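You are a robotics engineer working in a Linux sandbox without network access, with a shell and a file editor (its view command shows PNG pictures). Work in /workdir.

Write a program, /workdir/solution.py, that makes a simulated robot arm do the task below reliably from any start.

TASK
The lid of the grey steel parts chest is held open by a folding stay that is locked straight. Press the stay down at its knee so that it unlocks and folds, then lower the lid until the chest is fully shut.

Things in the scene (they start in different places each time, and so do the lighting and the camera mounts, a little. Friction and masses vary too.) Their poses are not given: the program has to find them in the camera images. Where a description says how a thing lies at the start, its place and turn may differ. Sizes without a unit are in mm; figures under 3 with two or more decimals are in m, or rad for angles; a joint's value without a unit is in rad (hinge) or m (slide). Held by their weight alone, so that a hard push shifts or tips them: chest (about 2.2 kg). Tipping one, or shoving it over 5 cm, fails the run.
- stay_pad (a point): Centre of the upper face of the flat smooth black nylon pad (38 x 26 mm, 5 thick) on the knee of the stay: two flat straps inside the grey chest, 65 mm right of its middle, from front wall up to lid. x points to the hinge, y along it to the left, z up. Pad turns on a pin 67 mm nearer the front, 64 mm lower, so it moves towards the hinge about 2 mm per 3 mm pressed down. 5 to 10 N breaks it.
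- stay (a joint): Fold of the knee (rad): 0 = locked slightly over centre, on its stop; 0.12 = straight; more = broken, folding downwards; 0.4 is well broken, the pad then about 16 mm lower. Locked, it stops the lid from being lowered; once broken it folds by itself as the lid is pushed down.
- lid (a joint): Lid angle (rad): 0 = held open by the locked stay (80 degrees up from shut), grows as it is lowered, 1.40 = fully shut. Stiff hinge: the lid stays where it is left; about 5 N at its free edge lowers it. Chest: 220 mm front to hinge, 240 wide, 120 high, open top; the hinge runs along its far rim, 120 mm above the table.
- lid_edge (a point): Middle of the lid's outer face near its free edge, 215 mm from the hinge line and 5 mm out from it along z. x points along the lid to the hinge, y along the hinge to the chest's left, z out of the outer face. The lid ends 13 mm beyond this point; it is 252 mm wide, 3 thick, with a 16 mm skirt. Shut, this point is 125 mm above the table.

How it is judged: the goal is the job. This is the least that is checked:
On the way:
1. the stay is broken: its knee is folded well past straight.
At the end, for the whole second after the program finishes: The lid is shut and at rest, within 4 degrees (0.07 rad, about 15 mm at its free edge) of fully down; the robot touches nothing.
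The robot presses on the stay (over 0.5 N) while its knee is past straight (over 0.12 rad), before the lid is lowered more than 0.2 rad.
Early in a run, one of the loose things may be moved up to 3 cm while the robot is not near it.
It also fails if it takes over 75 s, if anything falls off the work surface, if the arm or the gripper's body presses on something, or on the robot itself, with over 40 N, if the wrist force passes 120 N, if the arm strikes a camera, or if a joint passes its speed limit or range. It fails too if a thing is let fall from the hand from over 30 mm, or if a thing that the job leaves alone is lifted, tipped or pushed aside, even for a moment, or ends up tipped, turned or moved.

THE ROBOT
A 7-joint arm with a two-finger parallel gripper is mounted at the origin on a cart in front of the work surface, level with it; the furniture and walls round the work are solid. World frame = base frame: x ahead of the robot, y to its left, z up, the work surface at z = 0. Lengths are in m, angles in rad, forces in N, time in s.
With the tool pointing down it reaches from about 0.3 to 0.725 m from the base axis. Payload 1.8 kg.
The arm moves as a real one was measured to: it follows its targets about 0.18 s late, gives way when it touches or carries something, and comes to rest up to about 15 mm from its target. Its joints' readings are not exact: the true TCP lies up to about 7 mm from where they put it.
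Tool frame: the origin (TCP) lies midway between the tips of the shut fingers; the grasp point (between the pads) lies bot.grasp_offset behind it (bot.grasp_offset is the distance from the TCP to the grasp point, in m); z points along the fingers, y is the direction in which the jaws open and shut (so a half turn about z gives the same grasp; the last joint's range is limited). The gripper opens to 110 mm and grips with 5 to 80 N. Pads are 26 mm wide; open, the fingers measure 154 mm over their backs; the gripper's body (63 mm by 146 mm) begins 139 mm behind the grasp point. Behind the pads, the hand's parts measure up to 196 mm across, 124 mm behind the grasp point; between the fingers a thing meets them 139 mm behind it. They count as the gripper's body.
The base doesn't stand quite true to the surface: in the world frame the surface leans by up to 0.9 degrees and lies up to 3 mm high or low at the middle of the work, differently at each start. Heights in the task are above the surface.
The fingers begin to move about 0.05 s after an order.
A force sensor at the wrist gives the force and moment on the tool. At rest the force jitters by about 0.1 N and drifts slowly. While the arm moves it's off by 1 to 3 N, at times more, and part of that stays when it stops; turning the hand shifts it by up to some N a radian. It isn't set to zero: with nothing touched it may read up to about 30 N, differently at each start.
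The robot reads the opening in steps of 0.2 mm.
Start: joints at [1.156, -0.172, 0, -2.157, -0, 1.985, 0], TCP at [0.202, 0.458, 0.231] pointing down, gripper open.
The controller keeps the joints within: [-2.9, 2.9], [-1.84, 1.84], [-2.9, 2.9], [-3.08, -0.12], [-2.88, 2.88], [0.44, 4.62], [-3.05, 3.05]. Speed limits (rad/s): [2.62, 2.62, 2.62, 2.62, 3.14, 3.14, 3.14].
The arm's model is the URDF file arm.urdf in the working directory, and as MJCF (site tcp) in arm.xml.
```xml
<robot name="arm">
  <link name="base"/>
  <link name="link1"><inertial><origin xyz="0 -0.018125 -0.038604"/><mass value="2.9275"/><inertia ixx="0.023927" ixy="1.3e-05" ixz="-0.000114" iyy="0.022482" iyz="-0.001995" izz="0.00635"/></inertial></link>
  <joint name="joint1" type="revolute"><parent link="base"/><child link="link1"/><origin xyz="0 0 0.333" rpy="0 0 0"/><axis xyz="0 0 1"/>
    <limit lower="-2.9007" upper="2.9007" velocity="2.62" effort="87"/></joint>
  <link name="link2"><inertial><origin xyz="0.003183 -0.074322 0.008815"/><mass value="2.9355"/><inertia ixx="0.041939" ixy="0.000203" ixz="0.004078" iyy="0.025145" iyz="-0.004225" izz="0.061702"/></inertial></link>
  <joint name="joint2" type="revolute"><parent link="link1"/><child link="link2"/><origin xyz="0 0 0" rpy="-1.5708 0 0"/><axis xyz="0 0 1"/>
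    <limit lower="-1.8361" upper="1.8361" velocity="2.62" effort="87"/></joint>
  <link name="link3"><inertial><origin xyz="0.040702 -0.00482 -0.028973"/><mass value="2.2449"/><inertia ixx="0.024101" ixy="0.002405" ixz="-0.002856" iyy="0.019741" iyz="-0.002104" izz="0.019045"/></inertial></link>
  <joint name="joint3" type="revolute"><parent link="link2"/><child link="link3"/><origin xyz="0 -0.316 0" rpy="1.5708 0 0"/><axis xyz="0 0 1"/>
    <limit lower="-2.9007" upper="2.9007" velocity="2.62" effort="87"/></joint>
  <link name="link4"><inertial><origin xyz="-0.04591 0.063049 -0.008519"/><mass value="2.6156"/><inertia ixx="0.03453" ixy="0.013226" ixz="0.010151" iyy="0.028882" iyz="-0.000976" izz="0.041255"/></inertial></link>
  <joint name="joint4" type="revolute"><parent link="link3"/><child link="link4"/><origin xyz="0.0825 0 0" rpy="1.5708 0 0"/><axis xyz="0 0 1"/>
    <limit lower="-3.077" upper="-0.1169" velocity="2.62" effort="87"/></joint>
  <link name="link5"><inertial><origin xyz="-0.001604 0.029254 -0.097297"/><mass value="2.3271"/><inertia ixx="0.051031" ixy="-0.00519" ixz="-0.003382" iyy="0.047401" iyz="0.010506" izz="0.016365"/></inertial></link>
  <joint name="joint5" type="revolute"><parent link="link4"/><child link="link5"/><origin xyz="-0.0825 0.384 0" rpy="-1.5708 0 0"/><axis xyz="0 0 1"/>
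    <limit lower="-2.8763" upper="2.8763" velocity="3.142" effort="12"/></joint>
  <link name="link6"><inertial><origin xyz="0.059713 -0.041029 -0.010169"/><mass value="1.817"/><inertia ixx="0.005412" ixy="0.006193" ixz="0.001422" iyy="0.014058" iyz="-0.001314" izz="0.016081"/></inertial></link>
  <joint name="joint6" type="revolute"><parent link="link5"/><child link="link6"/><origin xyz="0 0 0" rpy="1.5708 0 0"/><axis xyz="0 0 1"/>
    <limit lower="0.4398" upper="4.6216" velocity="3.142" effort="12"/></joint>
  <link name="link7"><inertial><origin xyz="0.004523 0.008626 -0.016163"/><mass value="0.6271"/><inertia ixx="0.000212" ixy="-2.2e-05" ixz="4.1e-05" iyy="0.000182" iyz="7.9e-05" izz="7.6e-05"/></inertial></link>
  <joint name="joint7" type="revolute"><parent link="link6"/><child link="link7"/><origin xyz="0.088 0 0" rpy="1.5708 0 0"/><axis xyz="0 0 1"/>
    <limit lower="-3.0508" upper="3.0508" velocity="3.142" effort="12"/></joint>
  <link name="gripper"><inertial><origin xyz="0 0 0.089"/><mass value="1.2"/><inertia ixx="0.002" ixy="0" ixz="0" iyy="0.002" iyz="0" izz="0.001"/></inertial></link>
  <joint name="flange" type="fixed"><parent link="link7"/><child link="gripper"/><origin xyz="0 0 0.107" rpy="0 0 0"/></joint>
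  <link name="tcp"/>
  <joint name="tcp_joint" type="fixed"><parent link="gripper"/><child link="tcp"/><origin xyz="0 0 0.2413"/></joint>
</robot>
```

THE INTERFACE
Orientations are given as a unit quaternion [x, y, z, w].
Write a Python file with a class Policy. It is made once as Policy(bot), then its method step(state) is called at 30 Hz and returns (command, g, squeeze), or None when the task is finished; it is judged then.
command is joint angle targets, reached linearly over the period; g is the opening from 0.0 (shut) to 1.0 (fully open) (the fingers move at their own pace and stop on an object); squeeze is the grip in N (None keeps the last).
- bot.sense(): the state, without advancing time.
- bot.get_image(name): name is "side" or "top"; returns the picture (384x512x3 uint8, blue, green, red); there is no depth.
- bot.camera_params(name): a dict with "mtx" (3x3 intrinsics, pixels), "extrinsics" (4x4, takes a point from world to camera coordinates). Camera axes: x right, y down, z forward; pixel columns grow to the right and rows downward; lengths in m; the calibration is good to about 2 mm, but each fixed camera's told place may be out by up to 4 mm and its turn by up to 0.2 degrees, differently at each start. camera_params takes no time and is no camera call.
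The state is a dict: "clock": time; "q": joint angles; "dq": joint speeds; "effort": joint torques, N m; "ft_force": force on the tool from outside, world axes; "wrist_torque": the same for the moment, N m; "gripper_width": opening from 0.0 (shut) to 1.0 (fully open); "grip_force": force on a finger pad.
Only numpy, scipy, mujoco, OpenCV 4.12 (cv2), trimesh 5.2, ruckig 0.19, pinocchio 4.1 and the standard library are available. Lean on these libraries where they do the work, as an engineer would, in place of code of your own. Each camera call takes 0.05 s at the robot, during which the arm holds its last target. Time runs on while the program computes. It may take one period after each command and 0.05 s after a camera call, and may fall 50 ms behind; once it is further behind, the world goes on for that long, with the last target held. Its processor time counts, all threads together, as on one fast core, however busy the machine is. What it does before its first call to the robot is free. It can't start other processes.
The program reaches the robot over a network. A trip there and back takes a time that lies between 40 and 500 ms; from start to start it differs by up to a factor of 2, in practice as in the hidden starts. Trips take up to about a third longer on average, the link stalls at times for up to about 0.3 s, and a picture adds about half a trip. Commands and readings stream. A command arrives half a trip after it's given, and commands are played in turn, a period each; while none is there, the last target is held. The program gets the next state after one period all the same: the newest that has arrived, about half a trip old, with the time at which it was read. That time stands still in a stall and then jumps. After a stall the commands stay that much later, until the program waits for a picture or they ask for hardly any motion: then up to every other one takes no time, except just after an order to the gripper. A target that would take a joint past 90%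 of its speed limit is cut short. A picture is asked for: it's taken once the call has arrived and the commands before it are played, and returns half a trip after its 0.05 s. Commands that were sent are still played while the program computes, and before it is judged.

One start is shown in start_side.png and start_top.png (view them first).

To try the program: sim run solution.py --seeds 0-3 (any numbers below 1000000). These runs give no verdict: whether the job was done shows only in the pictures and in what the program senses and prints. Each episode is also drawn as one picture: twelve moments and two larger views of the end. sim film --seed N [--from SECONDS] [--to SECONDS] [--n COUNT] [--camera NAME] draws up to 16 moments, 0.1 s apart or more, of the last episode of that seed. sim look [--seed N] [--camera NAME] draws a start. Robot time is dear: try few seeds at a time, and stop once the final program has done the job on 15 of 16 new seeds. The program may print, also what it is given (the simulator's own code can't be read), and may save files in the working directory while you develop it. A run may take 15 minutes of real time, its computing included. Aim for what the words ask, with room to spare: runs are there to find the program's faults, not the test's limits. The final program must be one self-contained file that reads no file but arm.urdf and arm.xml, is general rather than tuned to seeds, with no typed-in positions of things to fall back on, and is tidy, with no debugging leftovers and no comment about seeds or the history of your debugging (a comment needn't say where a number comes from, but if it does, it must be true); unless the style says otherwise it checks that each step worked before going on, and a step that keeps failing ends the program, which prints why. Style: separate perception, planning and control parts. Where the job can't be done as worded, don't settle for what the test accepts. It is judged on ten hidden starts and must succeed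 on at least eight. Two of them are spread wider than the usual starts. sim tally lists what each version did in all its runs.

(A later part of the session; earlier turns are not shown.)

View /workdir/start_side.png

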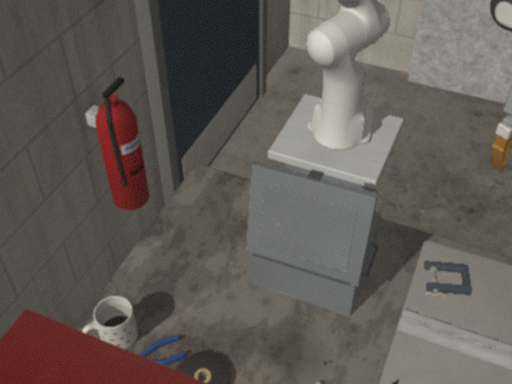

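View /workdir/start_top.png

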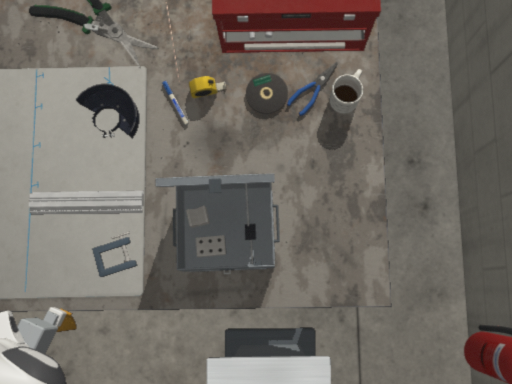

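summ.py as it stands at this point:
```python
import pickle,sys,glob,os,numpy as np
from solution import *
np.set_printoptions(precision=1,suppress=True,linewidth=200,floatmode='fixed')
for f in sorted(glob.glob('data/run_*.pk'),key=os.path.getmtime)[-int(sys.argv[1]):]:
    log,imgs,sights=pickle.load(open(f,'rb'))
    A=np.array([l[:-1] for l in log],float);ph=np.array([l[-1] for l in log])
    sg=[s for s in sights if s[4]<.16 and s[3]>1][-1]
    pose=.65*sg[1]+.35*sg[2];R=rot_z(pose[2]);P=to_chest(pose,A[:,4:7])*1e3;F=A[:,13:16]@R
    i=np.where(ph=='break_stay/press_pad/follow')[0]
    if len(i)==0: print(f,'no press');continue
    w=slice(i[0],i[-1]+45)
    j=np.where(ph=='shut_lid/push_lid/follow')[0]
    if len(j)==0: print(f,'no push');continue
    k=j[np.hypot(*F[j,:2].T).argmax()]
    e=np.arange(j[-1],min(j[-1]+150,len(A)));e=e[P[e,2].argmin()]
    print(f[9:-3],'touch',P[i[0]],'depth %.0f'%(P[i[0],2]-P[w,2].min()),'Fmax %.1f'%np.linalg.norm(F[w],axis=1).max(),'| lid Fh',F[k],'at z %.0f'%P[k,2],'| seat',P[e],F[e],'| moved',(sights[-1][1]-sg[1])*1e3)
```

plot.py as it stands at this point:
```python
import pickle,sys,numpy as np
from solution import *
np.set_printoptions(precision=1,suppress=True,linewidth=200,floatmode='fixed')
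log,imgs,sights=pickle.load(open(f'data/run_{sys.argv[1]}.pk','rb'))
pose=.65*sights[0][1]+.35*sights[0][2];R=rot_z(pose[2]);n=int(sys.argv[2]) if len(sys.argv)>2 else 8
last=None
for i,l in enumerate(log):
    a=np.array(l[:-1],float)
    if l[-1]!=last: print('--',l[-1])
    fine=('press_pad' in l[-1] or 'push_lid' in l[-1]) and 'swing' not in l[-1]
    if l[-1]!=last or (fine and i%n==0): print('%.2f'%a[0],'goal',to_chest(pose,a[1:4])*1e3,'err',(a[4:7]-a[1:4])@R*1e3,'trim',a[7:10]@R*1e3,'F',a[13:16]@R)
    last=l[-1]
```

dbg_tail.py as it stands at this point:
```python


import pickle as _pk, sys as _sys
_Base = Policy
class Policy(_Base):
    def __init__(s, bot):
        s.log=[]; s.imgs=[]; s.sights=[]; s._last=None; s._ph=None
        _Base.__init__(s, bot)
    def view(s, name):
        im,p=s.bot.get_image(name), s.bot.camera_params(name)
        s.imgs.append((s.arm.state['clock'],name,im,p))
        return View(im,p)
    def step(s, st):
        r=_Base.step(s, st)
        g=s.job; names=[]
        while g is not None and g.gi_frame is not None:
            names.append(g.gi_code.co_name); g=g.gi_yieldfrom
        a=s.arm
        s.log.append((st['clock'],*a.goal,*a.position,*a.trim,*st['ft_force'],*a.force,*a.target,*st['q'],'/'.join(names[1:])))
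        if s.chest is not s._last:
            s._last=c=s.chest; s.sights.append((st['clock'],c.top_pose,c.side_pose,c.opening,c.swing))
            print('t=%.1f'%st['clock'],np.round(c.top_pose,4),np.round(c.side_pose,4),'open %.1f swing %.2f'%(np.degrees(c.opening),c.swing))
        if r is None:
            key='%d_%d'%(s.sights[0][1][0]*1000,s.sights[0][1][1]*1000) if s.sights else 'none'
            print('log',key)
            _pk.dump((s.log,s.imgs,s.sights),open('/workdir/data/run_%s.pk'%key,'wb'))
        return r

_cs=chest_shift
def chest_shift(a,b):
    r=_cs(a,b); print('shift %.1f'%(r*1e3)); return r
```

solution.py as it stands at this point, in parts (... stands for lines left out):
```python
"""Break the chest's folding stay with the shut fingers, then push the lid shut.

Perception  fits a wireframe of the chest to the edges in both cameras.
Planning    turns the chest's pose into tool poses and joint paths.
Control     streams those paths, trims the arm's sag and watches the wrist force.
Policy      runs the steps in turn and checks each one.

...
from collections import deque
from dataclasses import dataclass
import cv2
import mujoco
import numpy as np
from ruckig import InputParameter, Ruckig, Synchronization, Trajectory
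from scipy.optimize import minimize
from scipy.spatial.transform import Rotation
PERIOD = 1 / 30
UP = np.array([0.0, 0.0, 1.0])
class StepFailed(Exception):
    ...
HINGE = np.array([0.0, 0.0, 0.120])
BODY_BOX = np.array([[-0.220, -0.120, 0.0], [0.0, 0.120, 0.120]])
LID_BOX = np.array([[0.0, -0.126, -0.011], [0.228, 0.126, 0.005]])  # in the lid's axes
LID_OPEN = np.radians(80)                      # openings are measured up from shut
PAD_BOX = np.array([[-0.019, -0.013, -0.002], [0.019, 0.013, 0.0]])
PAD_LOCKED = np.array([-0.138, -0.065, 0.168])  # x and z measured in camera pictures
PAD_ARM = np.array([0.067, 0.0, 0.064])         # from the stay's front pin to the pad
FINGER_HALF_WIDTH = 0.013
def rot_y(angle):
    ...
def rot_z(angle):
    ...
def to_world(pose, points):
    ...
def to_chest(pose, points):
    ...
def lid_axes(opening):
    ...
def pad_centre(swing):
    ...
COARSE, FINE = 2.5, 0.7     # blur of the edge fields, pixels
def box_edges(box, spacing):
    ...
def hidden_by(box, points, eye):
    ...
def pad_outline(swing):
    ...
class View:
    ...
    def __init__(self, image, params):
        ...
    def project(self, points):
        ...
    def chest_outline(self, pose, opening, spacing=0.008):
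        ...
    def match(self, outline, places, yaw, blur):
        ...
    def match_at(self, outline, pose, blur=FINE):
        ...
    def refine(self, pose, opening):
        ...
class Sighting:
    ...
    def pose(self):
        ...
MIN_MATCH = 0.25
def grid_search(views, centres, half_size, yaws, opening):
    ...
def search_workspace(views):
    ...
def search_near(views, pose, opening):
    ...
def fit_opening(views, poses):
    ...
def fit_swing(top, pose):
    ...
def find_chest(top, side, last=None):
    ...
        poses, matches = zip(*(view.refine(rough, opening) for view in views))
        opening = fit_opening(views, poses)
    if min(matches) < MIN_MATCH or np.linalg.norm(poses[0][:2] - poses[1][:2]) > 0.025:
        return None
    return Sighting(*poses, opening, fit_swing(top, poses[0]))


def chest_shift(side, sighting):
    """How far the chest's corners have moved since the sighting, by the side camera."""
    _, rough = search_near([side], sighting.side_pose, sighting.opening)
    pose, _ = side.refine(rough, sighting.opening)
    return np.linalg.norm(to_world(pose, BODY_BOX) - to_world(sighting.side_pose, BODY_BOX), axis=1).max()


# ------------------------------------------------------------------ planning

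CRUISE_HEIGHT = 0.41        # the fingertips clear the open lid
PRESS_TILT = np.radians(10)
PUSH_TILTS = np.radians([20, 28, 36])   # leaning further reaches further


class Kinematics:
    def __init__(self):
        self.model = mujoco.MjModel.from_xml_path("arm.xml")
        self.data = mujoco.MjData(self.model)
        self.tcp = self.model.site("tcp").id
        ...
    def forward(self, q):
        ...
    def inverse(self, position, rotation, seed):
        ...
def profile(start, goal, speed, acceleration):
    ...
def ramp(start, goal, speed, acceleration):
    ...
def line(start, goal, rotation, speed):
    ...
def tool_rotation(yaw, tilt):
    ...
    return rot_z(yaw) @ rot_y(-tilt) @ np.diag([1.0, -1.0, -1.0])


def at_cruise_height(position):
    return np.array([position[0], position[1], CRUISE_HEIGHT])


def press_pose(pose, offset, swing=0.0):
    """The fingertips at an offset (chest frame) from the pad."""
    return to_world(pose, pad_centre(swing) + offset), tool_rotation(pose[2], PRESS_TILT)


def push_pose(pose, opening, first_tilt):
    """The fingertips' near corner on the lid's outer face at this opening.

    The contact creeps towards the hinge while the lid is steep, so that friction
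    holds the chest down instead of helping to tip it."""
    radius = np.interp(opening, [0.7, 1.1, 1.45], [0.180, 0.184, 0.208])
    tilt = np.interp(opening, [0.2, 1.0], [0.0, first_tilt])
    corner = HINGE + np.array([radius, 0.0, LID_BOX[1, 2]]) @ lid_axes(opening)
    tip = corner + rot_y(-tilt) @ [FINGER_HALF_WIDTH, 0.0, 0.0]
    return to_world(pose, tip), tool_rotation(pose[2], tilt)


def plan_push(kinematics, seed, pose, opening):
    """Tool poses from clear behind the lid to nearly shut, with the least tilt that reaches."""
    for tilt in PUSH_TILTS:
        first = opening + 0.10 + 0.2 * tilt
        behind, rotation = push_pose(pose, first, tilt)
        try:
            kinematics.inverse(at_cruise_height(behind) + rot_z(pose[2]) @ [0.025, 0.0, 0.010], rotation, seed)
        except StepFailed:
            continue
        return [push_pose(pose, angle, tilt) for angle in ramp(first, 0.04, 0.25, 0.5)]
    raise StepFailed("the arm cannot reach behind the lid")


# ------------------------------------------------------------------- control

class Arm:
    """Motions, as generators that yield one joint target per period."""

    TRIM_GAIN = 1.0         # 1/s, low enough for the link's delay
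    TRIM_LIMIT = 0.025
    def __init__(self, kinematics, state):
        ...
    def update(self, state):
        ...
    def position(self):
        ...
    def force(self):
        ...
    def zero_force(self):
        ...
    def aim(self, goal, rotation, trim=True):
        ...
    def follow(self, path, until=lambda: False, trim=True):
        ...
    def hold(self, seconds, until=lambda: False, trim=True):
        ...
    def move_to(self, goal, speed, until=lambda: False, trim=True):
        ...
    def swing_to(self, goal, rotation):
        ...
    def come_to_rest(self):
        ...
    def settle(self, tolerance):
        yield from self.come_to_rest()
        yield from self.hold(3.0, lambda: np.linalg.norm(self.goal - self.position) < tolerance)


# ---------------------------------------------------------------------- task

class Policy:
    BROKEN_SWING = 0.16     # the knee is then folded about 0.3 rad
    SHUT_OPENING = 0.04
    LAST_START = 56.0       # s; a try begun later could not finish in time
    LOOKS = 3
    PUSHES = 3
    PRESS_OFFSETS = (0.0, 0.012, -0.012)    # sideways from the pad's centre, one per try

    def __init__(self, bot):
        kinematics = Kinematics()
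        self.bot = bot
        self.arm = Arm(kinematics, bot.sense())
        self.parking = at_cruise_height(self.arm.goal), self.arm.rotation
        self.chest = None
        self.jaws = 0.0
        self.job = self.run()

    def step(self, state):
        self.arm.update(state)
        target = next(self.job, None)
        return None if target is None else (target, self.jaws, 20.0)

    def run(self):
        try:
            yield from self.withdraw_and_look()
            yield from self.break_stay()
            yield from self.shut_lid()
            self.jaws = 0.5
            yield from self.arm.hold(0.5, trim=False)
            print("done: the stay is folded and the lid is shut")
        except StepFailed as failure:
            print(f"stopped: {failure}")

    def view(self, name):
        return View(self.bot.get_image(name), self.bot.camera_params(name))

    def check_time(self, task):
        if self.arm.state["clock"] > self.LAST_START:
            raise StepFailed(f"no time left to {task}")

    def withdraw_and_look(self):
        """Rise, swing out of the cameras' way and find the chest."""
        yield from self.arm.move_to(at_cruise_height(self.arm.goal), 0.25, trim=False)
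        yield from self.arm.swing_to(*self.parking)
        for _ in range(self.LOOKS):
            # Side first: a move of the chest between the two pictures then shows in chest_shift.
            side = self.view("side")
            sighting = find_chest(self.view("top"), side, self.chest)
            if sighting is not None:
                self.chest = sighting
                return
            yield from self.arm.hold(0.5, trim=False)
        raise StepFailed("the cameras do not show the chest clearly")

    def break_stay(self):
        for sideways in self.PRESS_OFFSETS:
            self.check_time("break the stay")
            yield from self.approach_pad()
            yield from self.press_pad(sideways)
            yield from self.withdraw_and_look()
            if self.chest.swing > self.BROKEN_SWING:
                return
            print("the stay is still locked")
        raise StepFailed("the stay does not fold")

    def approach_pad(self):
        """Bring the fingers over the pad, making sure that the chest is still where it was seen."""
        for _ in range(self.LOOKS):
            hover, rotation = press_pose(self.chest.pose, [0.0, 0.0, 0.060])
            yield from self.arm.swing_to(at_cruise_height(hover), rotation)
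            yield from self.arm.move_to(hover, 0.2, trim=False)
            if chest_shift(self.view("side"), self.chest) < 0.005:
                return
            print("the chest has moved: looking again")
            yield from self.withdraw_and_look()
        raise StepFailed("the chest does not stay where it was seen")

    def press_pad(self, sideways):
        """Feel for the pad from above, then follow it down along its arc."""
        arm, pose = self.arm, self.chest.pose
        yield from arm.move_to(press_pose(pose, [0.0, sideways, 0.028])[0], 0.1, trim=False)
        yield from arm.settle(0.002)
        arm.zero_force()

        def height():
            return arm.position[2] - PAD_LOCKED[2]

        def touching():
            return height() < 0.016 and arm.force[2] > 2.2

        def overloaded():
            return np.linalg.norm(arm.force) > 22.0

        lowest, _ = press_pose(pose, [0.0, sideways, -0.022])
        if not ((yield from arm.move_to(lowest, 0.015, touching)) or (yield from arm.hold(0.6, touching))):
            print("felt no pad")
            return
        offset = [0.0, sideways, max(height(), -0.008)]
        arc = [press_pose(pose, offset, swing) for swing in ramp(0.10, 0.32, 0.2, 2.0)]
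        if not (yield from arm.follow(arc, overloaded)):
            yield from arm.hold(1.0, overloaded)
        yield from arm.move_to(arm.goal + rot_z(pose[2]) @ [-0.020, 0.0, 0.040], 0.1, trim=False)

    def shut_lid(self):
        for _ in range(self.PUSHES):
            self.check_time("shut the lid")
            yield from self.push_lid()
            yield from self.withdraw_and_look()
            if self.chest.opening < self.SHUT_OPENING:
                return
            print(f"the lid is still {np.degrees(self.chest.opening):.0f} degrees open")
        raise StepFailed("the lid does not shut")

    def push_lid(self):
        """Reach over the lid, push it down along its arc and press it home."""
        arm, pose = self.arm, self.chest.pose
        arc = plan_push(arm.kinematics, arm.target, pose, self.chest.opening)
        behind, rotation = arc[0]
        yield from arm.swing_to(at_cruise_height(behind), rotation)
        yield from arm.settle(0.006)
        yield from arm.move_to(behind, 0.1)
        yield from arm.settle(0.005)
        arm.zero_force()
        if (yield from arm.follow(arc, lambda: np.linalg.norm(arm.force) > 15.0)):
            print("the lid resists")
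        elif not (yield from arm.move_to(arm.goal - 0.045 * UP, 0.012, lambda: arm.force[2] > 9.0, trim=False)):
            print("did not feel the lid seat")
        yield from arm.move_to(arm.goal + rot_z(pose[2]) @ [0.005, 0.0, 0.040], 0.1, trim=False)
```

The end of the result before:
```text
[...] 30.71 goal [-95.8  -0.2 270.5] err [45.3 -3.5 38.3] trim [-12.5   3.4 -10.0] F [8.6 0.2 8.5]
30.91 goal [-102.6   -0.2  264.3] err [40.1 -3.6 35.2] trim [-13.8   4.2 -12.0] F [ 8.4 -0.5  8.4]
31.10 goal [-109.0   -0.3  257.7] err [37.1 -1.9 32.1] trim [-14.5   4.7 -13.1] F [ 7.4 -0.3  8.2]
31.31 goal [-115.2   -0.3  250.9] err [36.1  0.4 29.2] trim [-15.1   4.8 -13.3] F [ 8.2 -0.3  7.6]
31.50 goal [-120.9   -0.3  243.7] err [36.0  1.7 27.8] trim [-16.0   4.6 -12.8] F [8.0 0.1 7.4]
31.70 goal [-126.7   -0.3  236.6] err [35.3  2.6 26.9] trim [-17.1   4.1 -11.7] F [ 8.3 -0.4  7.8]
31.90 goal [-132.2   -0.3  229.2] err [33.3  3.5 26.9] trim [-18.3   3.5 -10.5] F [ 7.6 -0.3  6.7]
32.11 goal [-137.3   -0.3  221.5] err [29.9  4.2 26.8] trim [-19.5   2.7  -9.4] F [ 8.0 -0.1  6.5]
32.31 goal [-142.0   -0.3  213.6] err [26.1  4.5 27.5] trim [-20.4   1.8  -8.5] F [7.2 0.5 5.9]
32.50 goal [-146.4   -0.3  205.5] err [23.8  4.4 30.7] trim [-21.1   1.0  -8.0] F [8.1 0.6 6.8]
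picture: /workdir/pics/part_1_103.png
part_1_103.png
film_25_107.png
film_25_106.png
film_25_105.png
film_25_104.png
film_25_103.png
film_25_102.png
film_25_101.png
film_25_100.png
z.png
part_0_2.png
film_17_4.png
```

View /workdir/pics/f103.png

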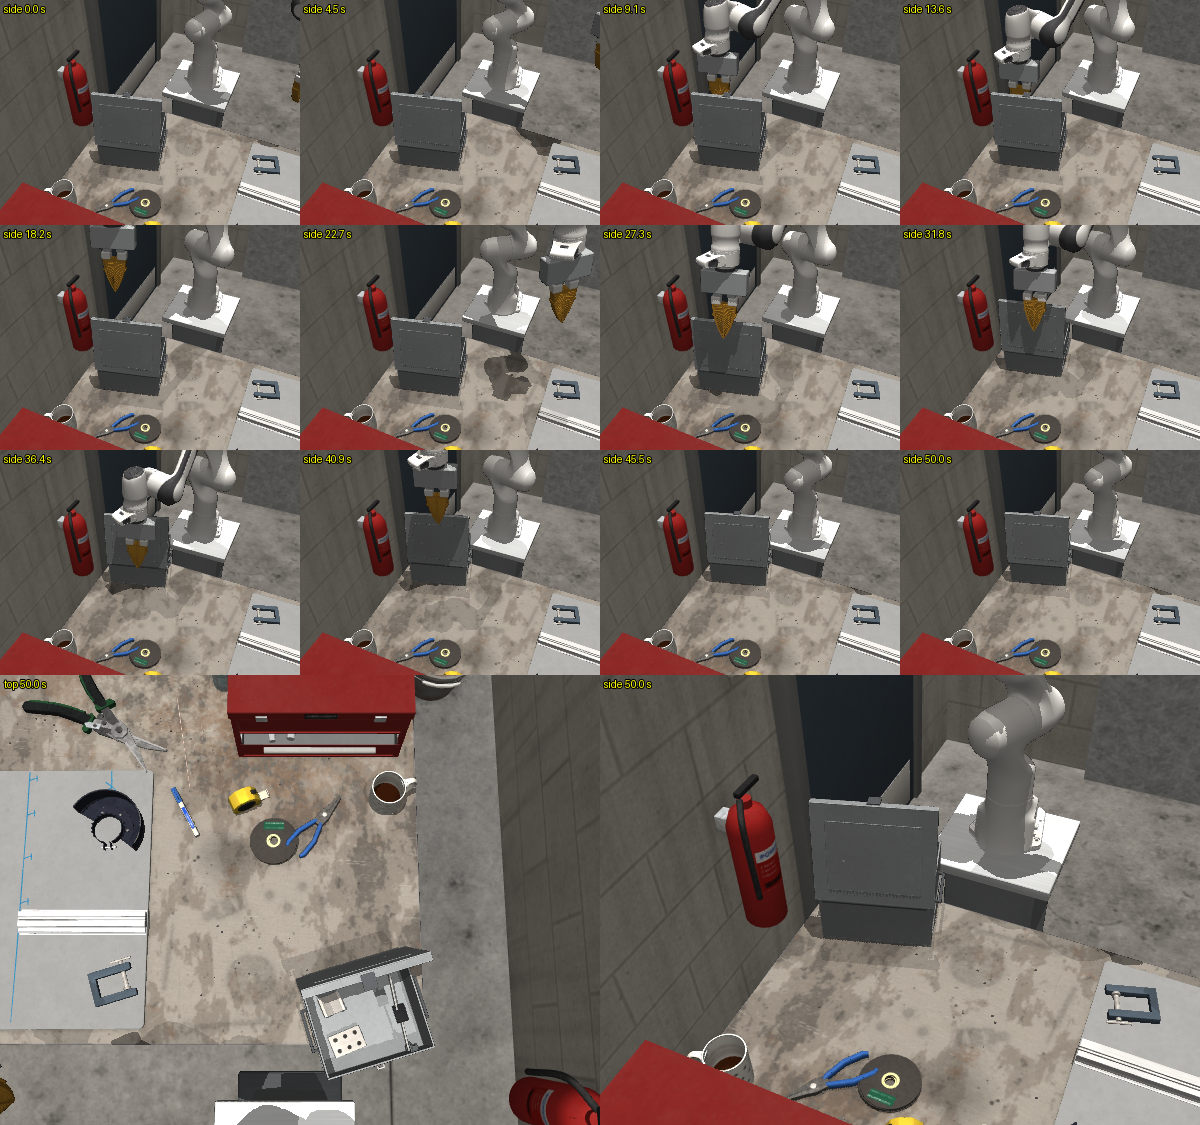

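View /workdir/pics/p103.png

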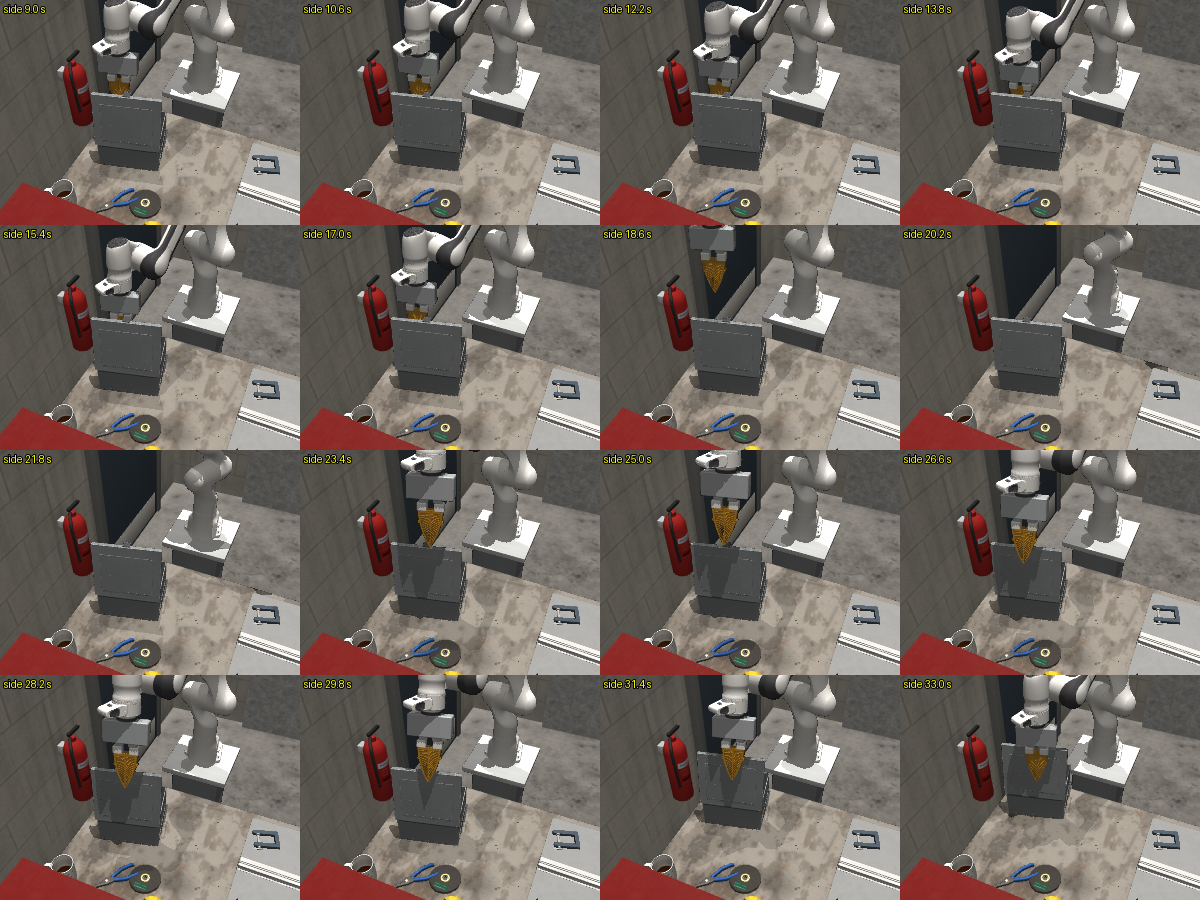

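```bash
cd /workdir; python3 - <<'E'
s=open('solution.py').read()
def rep(a,b):
    global s
    assert s.count(a)==1,a
    s=s.replace(a,b)
rep("with the shut fingers, then","with the fingertips, then")
i=s.index("def chest_shift");j=s.index("# ------------------------------------------------------------------ planning")
s=s[:i]+'''def chest_shift(side, sighting, lowerings=(0.0,)):
    """How far the chest's corners have moved since the sighting, by the side camera.
    The lid may since have come down by any of the given angles."""
    guesses = [(*search_near([side], sighting.side_pose, sighting.opening - angle), sighting.opening - angle)
               for angle in lowerings]
    _, rough, opening = max(guesses, key=lambda guess: guess[0])
    pose, _ = side.refine(rough, opening)
    return np.linalg.norm(to_world(pose, BODY_BOX) - to_world(sighting.side_pose, BODY_BOX), axis=1).max()


'''+s[j:]
rep("PRESS_TILT = np.radians(10)","PRESS_TILT = np.radians(15)")
rep("CRUISE_HEIGHT = 0.41        # the fingertips clear the open lid\n","""CRUISE_HEIGHT = 0.41        # the fingertips clear the open lid
JAWS = 16 / 110             # parted, yet narrower than the pad: if one tip misses it, the other lands
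TRIAL_LOWERING = 0.25       # a push this long cannot shove the chest far if the lid will not give
""")
rep("def press_pose(pose, offset, swing=0.0)","def press_pose(pose, swing, offset)")
rep("np.interp(opening, [0.7, 1.1, 1.45], [0.180, 0.184, 0.208])","np.interp(opening, [0.7, 1.0, 1.38], [0.180, 0.182, 0.208])")
rep("holds the chest down instead of helping to tip it.","holds the chest down against sliding and tipping.")
rep('''    """Tool poses from clear behind the lid to nearly shut, with the least tilt that reaches."""''',
'''    """Tool poses from clear behind the lid to nearly shut, with the least tilt that reaches.
    They come as two paths: a short trial push, and the rest."""''')
rep('''        return [push_pose(pose, angle, tilt) for angle in ramp(first, 0.04, 0.25, 0.5)]
''','''        pause = max(opening - TRIAL_LOWERING, 0.04)
        return [[push_pose(pose, angle, tilt) for angle in ramp(start, end, 0.28, 0.6)]
                for start, end in ((first, pause), (pause, 0.03))]
''')
i=s.index("class Policy:")
s=s[:i]+'''class Policy:
    PRESSED_SWING = 0.45    # the knee is then folded about 0.8 rad
    BROKEN_SWING = 0.27     # about 0.5 rad; any less and the stay may still bear the lid
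    RAISED_OPENING = np.radians(72)     # above this the hand has room to reach the pad
    SHUT_OPENING = 0.04
    LAST_START = 58.0       # s; a try begun later could not finish in time
    TRIES = 3

    def __init__(self, bot):
        kinematics = Kinematics()
        self.bot = bot
        self.arm = Arm(kinematics, bot.sense())
        self.parking = at_cruise_height(self.arm.goal), self.arm.rotation
        self.chest = None
        self.job = self.run()

    def step(self, state):
        self.arm.update(state)
        target = next(self.job, None)
        return None if target is None else (target, JAWS, 40.0)

    def run(self):
        try:
            yield from self.withdraw_and_look()
            for _ in range(self.TRIES):
                if self.chest.opening > self.RAISED_OPENING:
                    yield from self.break_stay()
                yield from self.push_lid()
                yield from self.withdraw_and_look()
                if self.chest.opening < self.SHUT_OPENING:
                    print("done: the stay is folded and the lid is shut")
                    return
                print(f"the lid is still {np.degrees(self.chest.opening):.0f} degrees open")
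            raise StepFailed("the lid does not shut")
        except StepFailed as failure:
            print(f"stopped: {failure}")

    def view(self, name):
        return View(self.bot.get_image(name), self.bot.camera_params(name))

    def check_time(self, task):
        if self.arm.state["clock"] > self.LAST_START:
            raise StepFailed(f"no time left to {task}")

    def withdraw_and_look(self):
        """Rise, swing out of the cameras' way and find the chest."""
        yield from self.arm.move_to(at_cruise_height(self.arm.goal), 0.3, trim=False)
        yield from self.arm.swing_to(*self.parking)
        for _ in range(self.TRIES):
            # Side first: a move of the chest between the two pictures then shows in chest_shift.
            side = self.view("side")
            sighting = find_chest(self.view("top"), side, self.chest)
            if sighting is not None:
                self.chest = sighting
                return
            yield from self.arm.hold(0.5, trim=False)
        raise StepFailed("the cameras do not show the chest clearly")

    def break_stay(self):
        sideways = 0.0
        for _ in range(self.TRIES):
            self.check_time("break the stay")
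            yield from self.approach_pad()
            side_force = yield from self.press_pad(sideways)
            yield from self.withdraw_and_look()
            if self.chest.swing > self.BROKEN_SWING:
                return
            print("the stay is not well folded")
            # A finger that slips off the pad is pushed away from it.
            sideways -= np.copysign(0.008, side_force)
        raise StepFailed("the stay does not fold")

    def approach_pad(self):
        """Bring the fingers over the pad, making sure that the chest is still where it was seen."""
        for _ in range(self.TRIES):
            hover, rotation = press_pose(self.chest.pose, 0.0, 0.060 * UP)
            yield from self.arm.swing_to(at_cruise_height(hover), rotation)
            yield from self.arm.move_to(hover, 0.25, trim=False)
            if chest_shift(self.view("side"), self.chest) < 0.005:
                return
            print("the chest has moved: looking again")
            yield from self.withdraw_and_look()
        raise StepFailed("the chest does not stay where it was seen")

    def press_pad(self, sideways):
        """Feel for the pad from above, then follow it down along its arc.
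        Returns the force on the fingers towards the chest's left at the bottom."""
        arm, pose = self.arm, self.chest.pose
        swing = np.clip(self.chest.swing, 0.0, self.PRESSED_SWING - 0.15)
        yield from arm.move_to(press_pose(pose, swing, [0.0, sideways, 0.028])[0], 0.1, trim=False)
        yield from arm.settle(0.003)
        arm.zero_force()

        def height():
            return arm.position[2] - pad_centre(swing)[2]

        def touching():
            return height() < 0.018 and arm.force[2] > 2.2

        def overloaded():
            return np.linalg.norm(arm.force) > 20.0

        lowest, _ = press_pose(pose, swing, [0.0, sideways, -0.022])
        if (yield from arm.move_to(lowest, 0.015, touching)) or (yield from arm.hold(0.6, touching)):
            offset = [0.0, sideways, max(height(), -0.008)]
            arc = [press_pose(pose, angle, offset) for angle in ramp(swing + 0.1, self.PRESSED_SWING, 0.25, 2.0)]
            if not (yield from arm.follow(arc, overloaded)):
                yield from arm.hold(1.0, overloaded)
        else:
            print("felt no pad")
        side_force = arm.force @ rot_z(pose[2])[:, 1]
        yield from arm.move_to(arm.goal + rot_z(pose[2]) @ [-0.030, 0.0, 0.050], 0.12, trim=False)
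        return side_force

    def push_lid(self):
        """Reach over the lid, push it down along its arc and press it home."""
        self.check_time("shut the lid")
        arm, pose = self.arm, self.chest.pose
        trial, rest = plan_push(arm.kinematics, arm.target, pose, self.chest.opening)
        behind, rotation = trial[0]
        yield from arm.swing_to(at_cruise_height(behind), rotation)
        yield from arm.come_to_rest()
        yield from arm.move_to(behind, 0.1)
        yield from arm.settle(0.006)
        arm.zero_force()

        def resisting():
            return np.linalg.norm(arm.force) > 16.0

        def seated():
            return arm.force[2] > 9.0

        def dragging():
            lowerings = np.linspace(0.0, min(TRIAL_LOWERING, self.chest.opening), 6)
            return chest_shift(self.view("side"), self.chest, lowerings) > 0.015

        if (yield from arm.follow(trial, resisting)) or dragging() or (yield from arm.follow(rest, resisting)):
            print("the lid does not give way")
        elif not (yield from arm.move_to(arm.goal - 0.045 * UP, 0.012, seated, trim=False)):
            print("did not feel the lid seat")
        away = lid_axes(self.lid_opening_at(arm.goal))[2]
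        yield from arm.move_to(arm.goal + 0.05 * rot_z(pose[2]) @ away, 0.12, trim=False)
'''
rep('''        away = lid_axes(self.lid_opening_at(arm.goal))[2]
        yield from arm.move_to(arm.goal + 0.05 * rot_z(pose[2]) @ away, 0.12, trim=False)
''','''        yield from arm.move_to(off_the_lid(pose, arm.position), 0.12, trim=False)
''')
rep('''# ------------------------------------------------------------------- control''','''def off_the_lid(pose, tip):
    """A place a little way out from the lid that the fingertips are touching."""
    x, _, z = to_chest(pose, tip) - HINGE
    return tip + 0.025 * rot_z(pose[2]) @ lid_axes(np.arctan2(z, -x))[2]


# ------------------------------------------------------------------- control''')
open('solution.py','w').write(s)
t=open('dbg_tail.py').read().replace("def chest_shift(a,b):","def chest_shift(*a):").replace("_cs(a,b)","_cs(*a)")
open('dbg_tail.py','w').write(t)
t=open('summ.py').read().replace("shut_lid/","").replace("i[-1]+45","i[-1]+50");open('summ.py','w').write(t)
E
cat solution.py dbg_tail.py > dbg.py; sim run dbg.py --seeds 103,104,2 | grep -v drawn; python3 summ.py 3; python3 plot.py 627_-93 8 | sed -n '8,125p'
```

```text
seed 103: ran (41.23 s, 2.12 s of it while the program computed)
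  peaks (forces smoothed over 0.04 s; joint_speed as a share of its limit): {'wrist_N': 11.94, 'joint_speed': 0.48}
  printed:
    t=1.1 [ 0.6279 -0.0936  0.2461] [ 0.6251 -0.0987  0.2445] open 80.0 swing 0.01
    shift 1.9
    t=19.0 [ 0.6296 -0.0934  0.2455] [ 0.6259 -0.0985  0.2489] open 76.0 swing 0.34
    shift 0.6
    done: the stay is folded and the lid is shut
    t=38.4 [ 0.6308 -0.0933  0.2512] [ 0.6254 -0.0988  0.2603] open 0.0 swing 0.17
    log 627_-93
seed 104: ran (38.93 s, 2.17 s of it while the program computed)
  peaks (forces smoothed over 0.04 s; joint_speed as a share of its limit): {'wrist_N': 13.05, 'joint_speed': 0.46}
  printed:
    t=1.2 [ 0.6358 -0.0386 -0.6134] [ 0.6351 -0.0377 -0.6151] open 80.0 swing -0.03
    shift 0.4
    t=17.8 [ 0.6354 -0.0387 -0.612 ] [ 0.6348 -0.0374 -0.6144] open 75.0 swing 0.40
    shift 2.1
    done: the stay is folded and the lid is shut
    t=36.2 [ 0.636  -0.0373 -0.6057] [ 0.6339 -0.0366 -0.6056] open 0.0 swing 0.79
    log 635_-38
seed 2: ran (37.66 s, 2.17 s of it while the program computed)
  peaks (forces smoothed over 0.04 s; joint_speed as a share of its limit): {'wrist_N': 11.3, 'joint_speed': 0.46}
  printed:
    t=1.2 [0.5548 0.0481 0.0978] [0.5611 0.0553 0.1114] open 80.0 swing 0.01
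    shift 0.5
    t=17.8 [0.5551 0.048  0.098 ] [0.5611 0.0551 0.1095] open 77.0 swing 0.36
    shift 1.6
    done: the stay is folded and the lid is shut
    t=35.2 [0.5562 0.0506 0.1032] [0.5617 0.0562 0.1174] open 0.0 swing 0.79
    log 554_48
3 run
635_-38 touch [-136.9  -66.1  172.9] depth 28 Fmax 8.3 | lid Fh [4.6 0.7 3.7] at z 325 | seat [-169.4   -1.3  127.1] [-1.6 -3.8 12.7] | moved [0.1 1.3 7.7]
554_48 touch [-136.4  -65.4  172.1] depth 27 Fmax 6.3 | lid Fh [5.5 0.3 2.7] at z 326 | seat [-167.2    0.9  126.2] [-2.2  1.1 10.9] | moved [1.4 2.5 5.3]
627_-93 touch [-136.5  -65.1  170.1] depth 26 Fmax 8.1 | lid Fh [5.0 0.4 3.5] at z 323 | seat [-166.4    1.0  123.5] [-0.8  2.5 12.2] | moved [2.8 0.3 5.2]
6.80 goal [-138.0  -65.0  228.0] err [ 0.2 -4.3 45.8] trim [0.0 0.0 0.0] F [-0.8 -1.3  0.7]
7.47 goal [-137.9  -65.0  223.2] err [-3.7 -2.9  4.9] trim [0.0 0.0 0.0] F [-0.1 -0.2 -0.1]
7.74 goal [-137.5  -65.0  199.8] err [-4.1 -2.9 28.4] trim [0.0 0.0 0.0] F [-0.1 -0.3  0.0]
-- break_stay/press_pad/settle/come_to_rest/hold/follow
7.97 goal [-137.4  -65.0  195.3] err [-3.8 -2.9 31.1] trim [0.0 0.0 0.0] F [-0.1 -0.6  0.8]
8.01 goal [-137.4  -65.0  195.3] err [-3.9 -2.8 29.5] trim [0.0 0.0 0.0] F [-0.2 -0.6  0.9]
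8.28 goal [-137.4  -65.0  195.3] err [-4.8 -2.1  8.1] trim [0.0 0.0 0.0] F [-0.6 -0.7 -0.3]
-- break_stay/press_pad/settle/hold/follow
8.46 goal [-137.4  -65.0  195.3] err [-5.0 -2.4  1.1] trim [0.2 0.1 0.0] F [-0.5 -0.4 -0.3]
8.54 goal [-137.4  -65.0  195.3] err [-4.9 -2.5  1.1] trim [0.5 0.2 0.0] F [-0.5 -0.5  0.1]
8.80 goal [-137.4  -65.0  195.3] err [-4.6 -2.8  1.2] trim [1.7 1.0 0.0] F [-0.4 -0.3  0.1]
9.07 goal [-137.4  -65.0  195.3] err [-4.3 -2.4  1.2] trim [ 2.9  1.7 -0.3] F [-0.3 -0.5  0.2]
9.33 goal [-137.4  -65.0  195.3] err [-3.3 -1.5  1.4] trim [ 3.9  2.2 -0.7] F [-0.2 -0.2  0.1]
-- break_stay/press_pad/move_to/follow
9.56 goal [-137.4  -65.0  195.3] err [-2.5 -0.7  1.5] trim [ 4.6  2.4 -1.0] F [0.0 0.0 0.0]
9.61 goal [-137.4  -65.0  195.1] err [-2.3 -0.6  1.7] trim [ 4.7  2.4 -1.0] F [0.0 0.1 0.1]
9.88 goal [-137.4  -65.0  191.3] err [-1.5  0.0  5.7] trim [ 5.2  2.5 -1.5] F [-0.3  0.1  0.8]
10.14 goal [-137.4  -65.0  187.3] err [-0.9  0.4  9.7] trim [ 5.5  2.4 -1.9] F [ 0.1 -0.0  0.7]
10.40 goal [-137.4  -65.0  183.3] err [ 0.2  0.1 10.8] trim [ 5.5  2.4 -2.1] F [0.1 0.3 0.8]
10.68 goal [-137.4  -65.0  179.3] err [ 0.7 -0.0  9.6] trim [ 5.4  2.4 -2.1] F [0.0 0.1 0.7]
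10.93 goal [-137.4  -65.0  175.3] err [ 0.9 -0.0  9.6] trim [ 5.2  2.4 -2.1] F [ 0.1 -0.1  0.6]
11.20 goal [-137.4  -65.0  171.3] err [ 0.8 -0.0  9.7] trim [ 4.9  2.4 -2.1] F [0.1 0.0 0.8]
11.47 goal [-137.4  -65.0  167.3] err [0.7 0.1 9.6] trim [ 4.7  2.4 -2.2] F [0.2 0.5 0.6]
11.72 goal [-137.4  -65.0  163.3] err [0.5 0.1 9.9] trim [ 4.6  2.3 -2.2] F [-0.0 -0.0  0.3]
12.00 goal [-137.4  -65.0  159.3] err [ 0.8 -0.1 10.8] trim [ 4.4  2.3 -2.2] F [-0.4  0.2  2.2]
-- break_stay/press_pad/follow
12.04 goal [-131.4  -65.0  163.0] err [-5.1 -0.1  7.1] trim [ 4.4  2.3 -2.2] F [-0.5 -0.0  2.4]
12.27 goal [-129.7  -65.0  160.7] err [-6.4 -0.3  8.8] trim [ 4.1  2.4 -2.2] F [-0.6  0.6  3.6]
12.53 goal [-126.3  -65.0  155.6] err [-8.2  0.2 13.5] trim [ 3.6  2.4 -2.6] F [-0.6  0.4  3.6]
12.79 goal [-123.2  -65.0  150.3] err [-9.0  0.4 17.3] trim [ 3.5  2.3 -3.9] F [-0.8 -0.2  3.6]
13.06 goal [-120.5  -65.0  144.7] err [-7.3  0.5 18.0] trim [ 3.1  2.2 -4.5] F [0.5 0.0 3.7]
13.34 goal [-118.1  -65.0  139.0] err [-5.4  0.4 18.5] trim [ 2.4  2.1 -4.9] F [0.2 0.2 5.5]
13.61 goal [-116.8  -65.0  135.3] err [-3.7  0.5 18.1] trim [ 1.6  2.0 -5.4] F [-0.3  0.2  6.1]
-- break_stay/press_pad/hold/follow
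13.70 goal [-116.8  -65.0  135.2] err [-2.8  0.4 16.6] trim [ 1.2  1.9 -5.6] F [0.2 0.3 6.6]
13.86 goal [-116.8  -65.0  135.2] err [-1.2  0.2 14.2] trim [ 0.6  1.9 -5.9] F [0.0 0.6 6.7]
14.14 goal [-116.8  -65.0  135.2] err [ 0.6 -0.1 11.2] trim [-0.4  1.9 -6.5] F [0.2 0.8 7.3]
14.41 goal [-116.8  -65.0  135.2] err [ 0.7 -0.1 11.1] trim [-1.0  1.9 -8.4] F [0.0 0.8 7.2]
14.68 goal [-116.8  -65.0  135.2] err [ 0.8 -0.1 11.1] trim [ -1.2   1.9 -11.3] F [-0.1  0.5  7.2]
-- break_stay/press_pad/move_to/follow
14.71 goal [-116.8  -65.0  135.3] err [ 0.8 -0.1 11.0] trim [ -1.2   1.9 -11.3] F [-0.1  0.6  7.2]
14.94 goal [-122.3  -65.0  144.3] err [ 6.6 -0.2  1.1] trim [ -1.2   1.9 -11.3] F [0.3 0.8 7.4]
15.20 goal [-138.4  -65.0  171.2] err [ 23.5  -0.3 -27.2] trim [ -1.2   1.9 -11.3] F [0.5 1.2 7.9]
15.47 goal [-146.8  -65.0  185.2] err [ 31.7  -0.5 -39.8] trim [ -1.2   1.9 -11.3] F [1.3 0.7 4.1]
-- break_stay/withdraw_and_look/move_to/follow
15.57 goal [-146.8  -65.0  185.3] err [ 29.2  -0.8 -37.8] trim [ -1.2   1.9 -11.3] F [1.3 0.6 1.3]
-- break_stay/withdraw_and_look/swing_to
16.99 goal [-146.8  -65.0  410.0] err [  4.3   8.3 -62.2] trim [ -1.2   1.9 -11.3] F [-1.1  0.8  1.3]
-- push_lid/swing_to
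19.04 goal [-278.0  640.1  410.0] err [ 122.3 -121.8   -9.4] trim [0.0 0.0 0.0] F [1.1 1.3 0.0]
-- push_lid/come_to_rest/hold/follow
22.36 goal [  3.0  -0.2 410.0] err [ 13.8 115.6  -6.3] trim [0.0 0.0 0.0] F [ 0.7 -0.5  0.6]
22.60 goal [  3.0  -0.2 410.0] err [-3.3 11.3 -3.1] trim [0.0 0.0 0.0] F [ 0.7 -2.6  0.7]
22.86 goal [  3.0  -0.2 410.0] err [-7.5 -6.1 -1.3] trim [0.0 0.0 0.0] F [ 0.0 -0.5  0.5]
-- push_lid/move_to/follow
23.07 goal [  3.0  -0.2 410.0] err [-4.7 -0.3 -1.1] trim [0.2 0.0 0.0] F [0.4 0.8 0.5]
23.12 goal [  3.0  -0.2 409.4] err [-4.6 -0.1 -0.5] trim [0.5 0.0 0.1] F [0.5 0.4 0.3]
23.40 goal [  3.0  -0.2 390.0] err [-4.7 -0.3 18.9] trim [1.7 0.1 0.0] F [0.3 0.0 0.2]
23.66 goal [  3.0  -0.2 363.3] err [-4.4 -0.5 45.5] trim [ 2.9  0.2 -0.1] F [0.2 0.2 0.5]
23.93 goal [  3.0  -0.2 337.8] err [-1.4 -2.1 55.0] trim [3.7 0.6 0.0] F [-0.2  0.2  1.3]
-- push_lid/settle/come_to_rest/hold/follow
24.19 goal [  3.0  -0.2 332.2] err [ 1.1 -2.7 31.9] trim [3.7 1.1 0.2] F [0.7 0.2 0.5]
24.46 goal [  3.0  -0.2 332.2] err [ 1.3 -2.7  7.0] trim [3.7 1.1 0.2] F [-0.2 -0.4 -0.1]
-- push_lid/follow
24.70 goal [  3.0  -0.2 332.2] err [ 1.1 -2.4  0.1] trim [3.7 1.2 0.2] F [0.0 0.0 0.0]
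24.73 goal [  3.0  -0.2 332.2] err [ 1.2 -2.4  0.1] trim [3.6 1.3 0.2] F [0.1 0.0 0.1]
25.00 goal [ -1.0  -0.2 332.0] err [ 5.5 -2.5  0.5] trim [3.3 2.0 0.2] F [0.1 0.1 0.5]
25.27 goal [-13.4  -0.2 330.8] err [17.9 -2.5  1.8] trim [2.9 2.6 0.1] F [ 0.0 -0.1  0.6]
25.53 goal [-28.1  -0.2 325.7] err [31.7 -1.9  5.7] trim [2.5 3.3 0.1] F [ 0.4 -0.0  0.9]
25.79 goal [-41.5  -0.2 317.1] err [35.8 -0.7 12.3] trim [2.5 3.6 0.6] F [0.6 0.1 0.7]
26.06 goal [-53.8  -0.3 307.7] err [32.8 -0.5 18.1] trim [2.3 3.7 1.3] F [-0.2  0.9  0.7]
26.32 goal [-64.7  -0.3 298.0] err [37.8 -0.1 24.8] trim [2.0 3.8 2.1] F [4.4 0.1 2.3]
26.60 goal [-70.2  -0.3 292.3] err [37.9 -0.1 28.9] trim [1.6 3.9 2.7] F [4.7 0.7 4.6]
27.44 goal [-70.9  -0.3 291.6] err [16.4 -0.3 13.1] trim [1.3 3.9 2.9] F [3.8 0.2 3.6]
27.71 goal [-73.5  -0.3 288.8] err [19.0 -0.3 15.9] trim [1.0 4.0 3.2] F [ 3.9 -0.3  3.3]
27.98 goal [-81.0  -0.3 280.0] err [26.4 -0.3 24.7] trim [-1.5  4.1  1.7] F [ 4.1 -0.2  3.2]
28.25 goal [-91.9  -0.3 271.7] err [34.7 -0.3 31.2] trim [-5.3  4.2 -1.4] F [3.9 0.2 4.5]
28.50 goal [-102.2   -0.3  262.6] err [35.7 -0.2 30.9] trim [-7.7  4.2 -3.1] F [4.0 0.1 4.0]
28.78 goal [-111.8   -0.3  252.8] err [32.4  0.6 29.1] trim [-7.9  4.2 -3.0] F [ 3.2 -0.3  5.0]
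29.05 goal [-120.6   -0.3  242.4] err [31.6  1.6 28.8] trim [-8.1  3.9 -2.8] F [ 2.2 -0.2  4.5]
29.32 goal [-129.1   -0.3  231.6] err [29.2  2.0 29.4] trim [-8.6  3.4 -2.3] F [ 1.8 -0.5  4.9]
29.58 goal [-136.7   -0.3  220.2] err [25.6  2.1 30.7] trim [-9.1  2.9 -1.9] F [ 2.7 -0.6  3.8]
29.84 goal [-143.6   -0.4  208.2] err [22.8  2.5 33.0] trim [-9.4  2.3 -1.8] F [ 3.0 -1.4  3.4]
30.10 goal [-149.6   -0.4  195.8] err [20.2  2.6 34.7] trim [-9.5  1.6 -1.8] F [ 2.5 -1.1  2.6]
30.38 goal [-154.7   -0.4  182.9] err [16.5  2.5 34.3] trim [-9.6  0.9 -1.7] F [ 2.3 -0.5  3.3]
30.65 goal [-158.8   -0.4  169.7] err [13.2  2.1 34.3] trim [-9.6  0.3 -1.7] F [2.3 0.4 2.8]
30.91 goal [-162.0   -0.4  156.4] err [10.3  1.7 34.5] trim [-9.6 -0.2 -1.7] F [2.7 0.4 2.8]
31.18 goal [-164.2   -0.4  143.2] err [ 6.8  1.3 33.2] trim [-9.6 -0.6 -1.7] F [2.0 0.9 3.1]
31.44 goal [-165.2   -0.4  133.1] err [ 2.8  1.4 30.3] trim [-9.2 -1.0 -1.8] F [2.3 0.4 2.4]
31.71 goal [-165.4   -0.4  130.4] err [ 0.7  1.6 21.3] trim [-8.7 -1.4 -1.9] F [ 1.6 -0.7  3.1]
-- push_lid/move_to/follow
31.82 goal [-165.4   -0.4  130.4] err [-0.0  1.6 16.4] trim [-8.6 -1.5 -1.9] F [ 1.5 -0.8  3.1]
31.98 goal [-165.4   -0.4  128.7] err [-0.7  1.8 12.3] trim [-8.6 -1.5 -1.9] F [ 1.3 -0.2  2.5]
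32.25 goal [-165.4   -0.4  125.5] err [-1.0  1.8 12.5] trim [-8.6 -1.5 -1.9] F [ 1.0 -0.5  2.6]
32.51 goal [-165.4   -0.4  122.3] err [-1.1  1.8 14.8] trim [-8.6 -1.5 -1.9] F [ 1.0 -0.5  2.7]
32.77 goal [-165.4   -0.4  119.1] err [-1.3  1.8 14.8] trim [-8.6 -1.5 -1.9] F [ 0.8 -0.6  2.4]
33.04 goal [-165.4   -0.4  115.9] err [-1.5  1.8 14.4] trim [-8.6 -1.5 -1.9] F [ 0.7 -0.6  2.7]
33.32 goal [-165.4   -0.4  112.7] err [-1.5  1.8 14.7] trim [-8.6 -1.5 -1.9] F [ 0.4 -0.1  3.4]
33.58 goal [-165.4   -0.4  109.5] err [-1.5  1.8 16.9] trim [-8.6 -1.5 -1.9] F [ 0.2 -0.0  4.9]
33.85 goal [-165.4   -0.4  106.3] err [-1.5  1.7 19.0] trim [-8.6 -1.5 -1.9] F [-0.1  0.4  6.4]
34.11 goal [-165.4   -0.4  103.1] err [-1.1  1.4 20.8] trim [-8.6 -1.5 -1.9] F [0.7 1.4 6.9]
34.38 goal [-165.5   -0.2  107.1] err [-1.0  1.2 16.6] trim [-8.6 -1.5 -1.9] F [-0.2  2.0  9.7]
34.65 goal [-165.8    0.6  136.0] err [ -0.6   0.4 -12.5] trim [-8.6 -1.5 -1.9] F [-0.8  2.5 12.2]
34.92 goal [-165.9    1.0  148.7] err [ -0.4  -0.1 -24.8] trim [-8.6 -1.5 -1.9] F [-0.7  2.3  9.6]
-- withdraw_and_look/move_to/follow
34.98 goal [-165.9    1.0  148.7] err [ -0.5  -0.1 -24.4] trim [-8.6 -1.5 -1.9] F [0.2 1.5 5.1]
-- withdraw_and_look/swing_to
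36.55 goal [-165.9    1.0  410.0] err [ -6.0   5.7 -47.5] trim [-8.6 -1.5 -1.9] F [-0.2  0.2  1.1]
-- 
38.40 goal [-278.0  640.1  410.0] err [ 68.5 -65.9  -6.0] trim [0.0 0.0 0.0] F [-0.4  2.8 -0.7]
```

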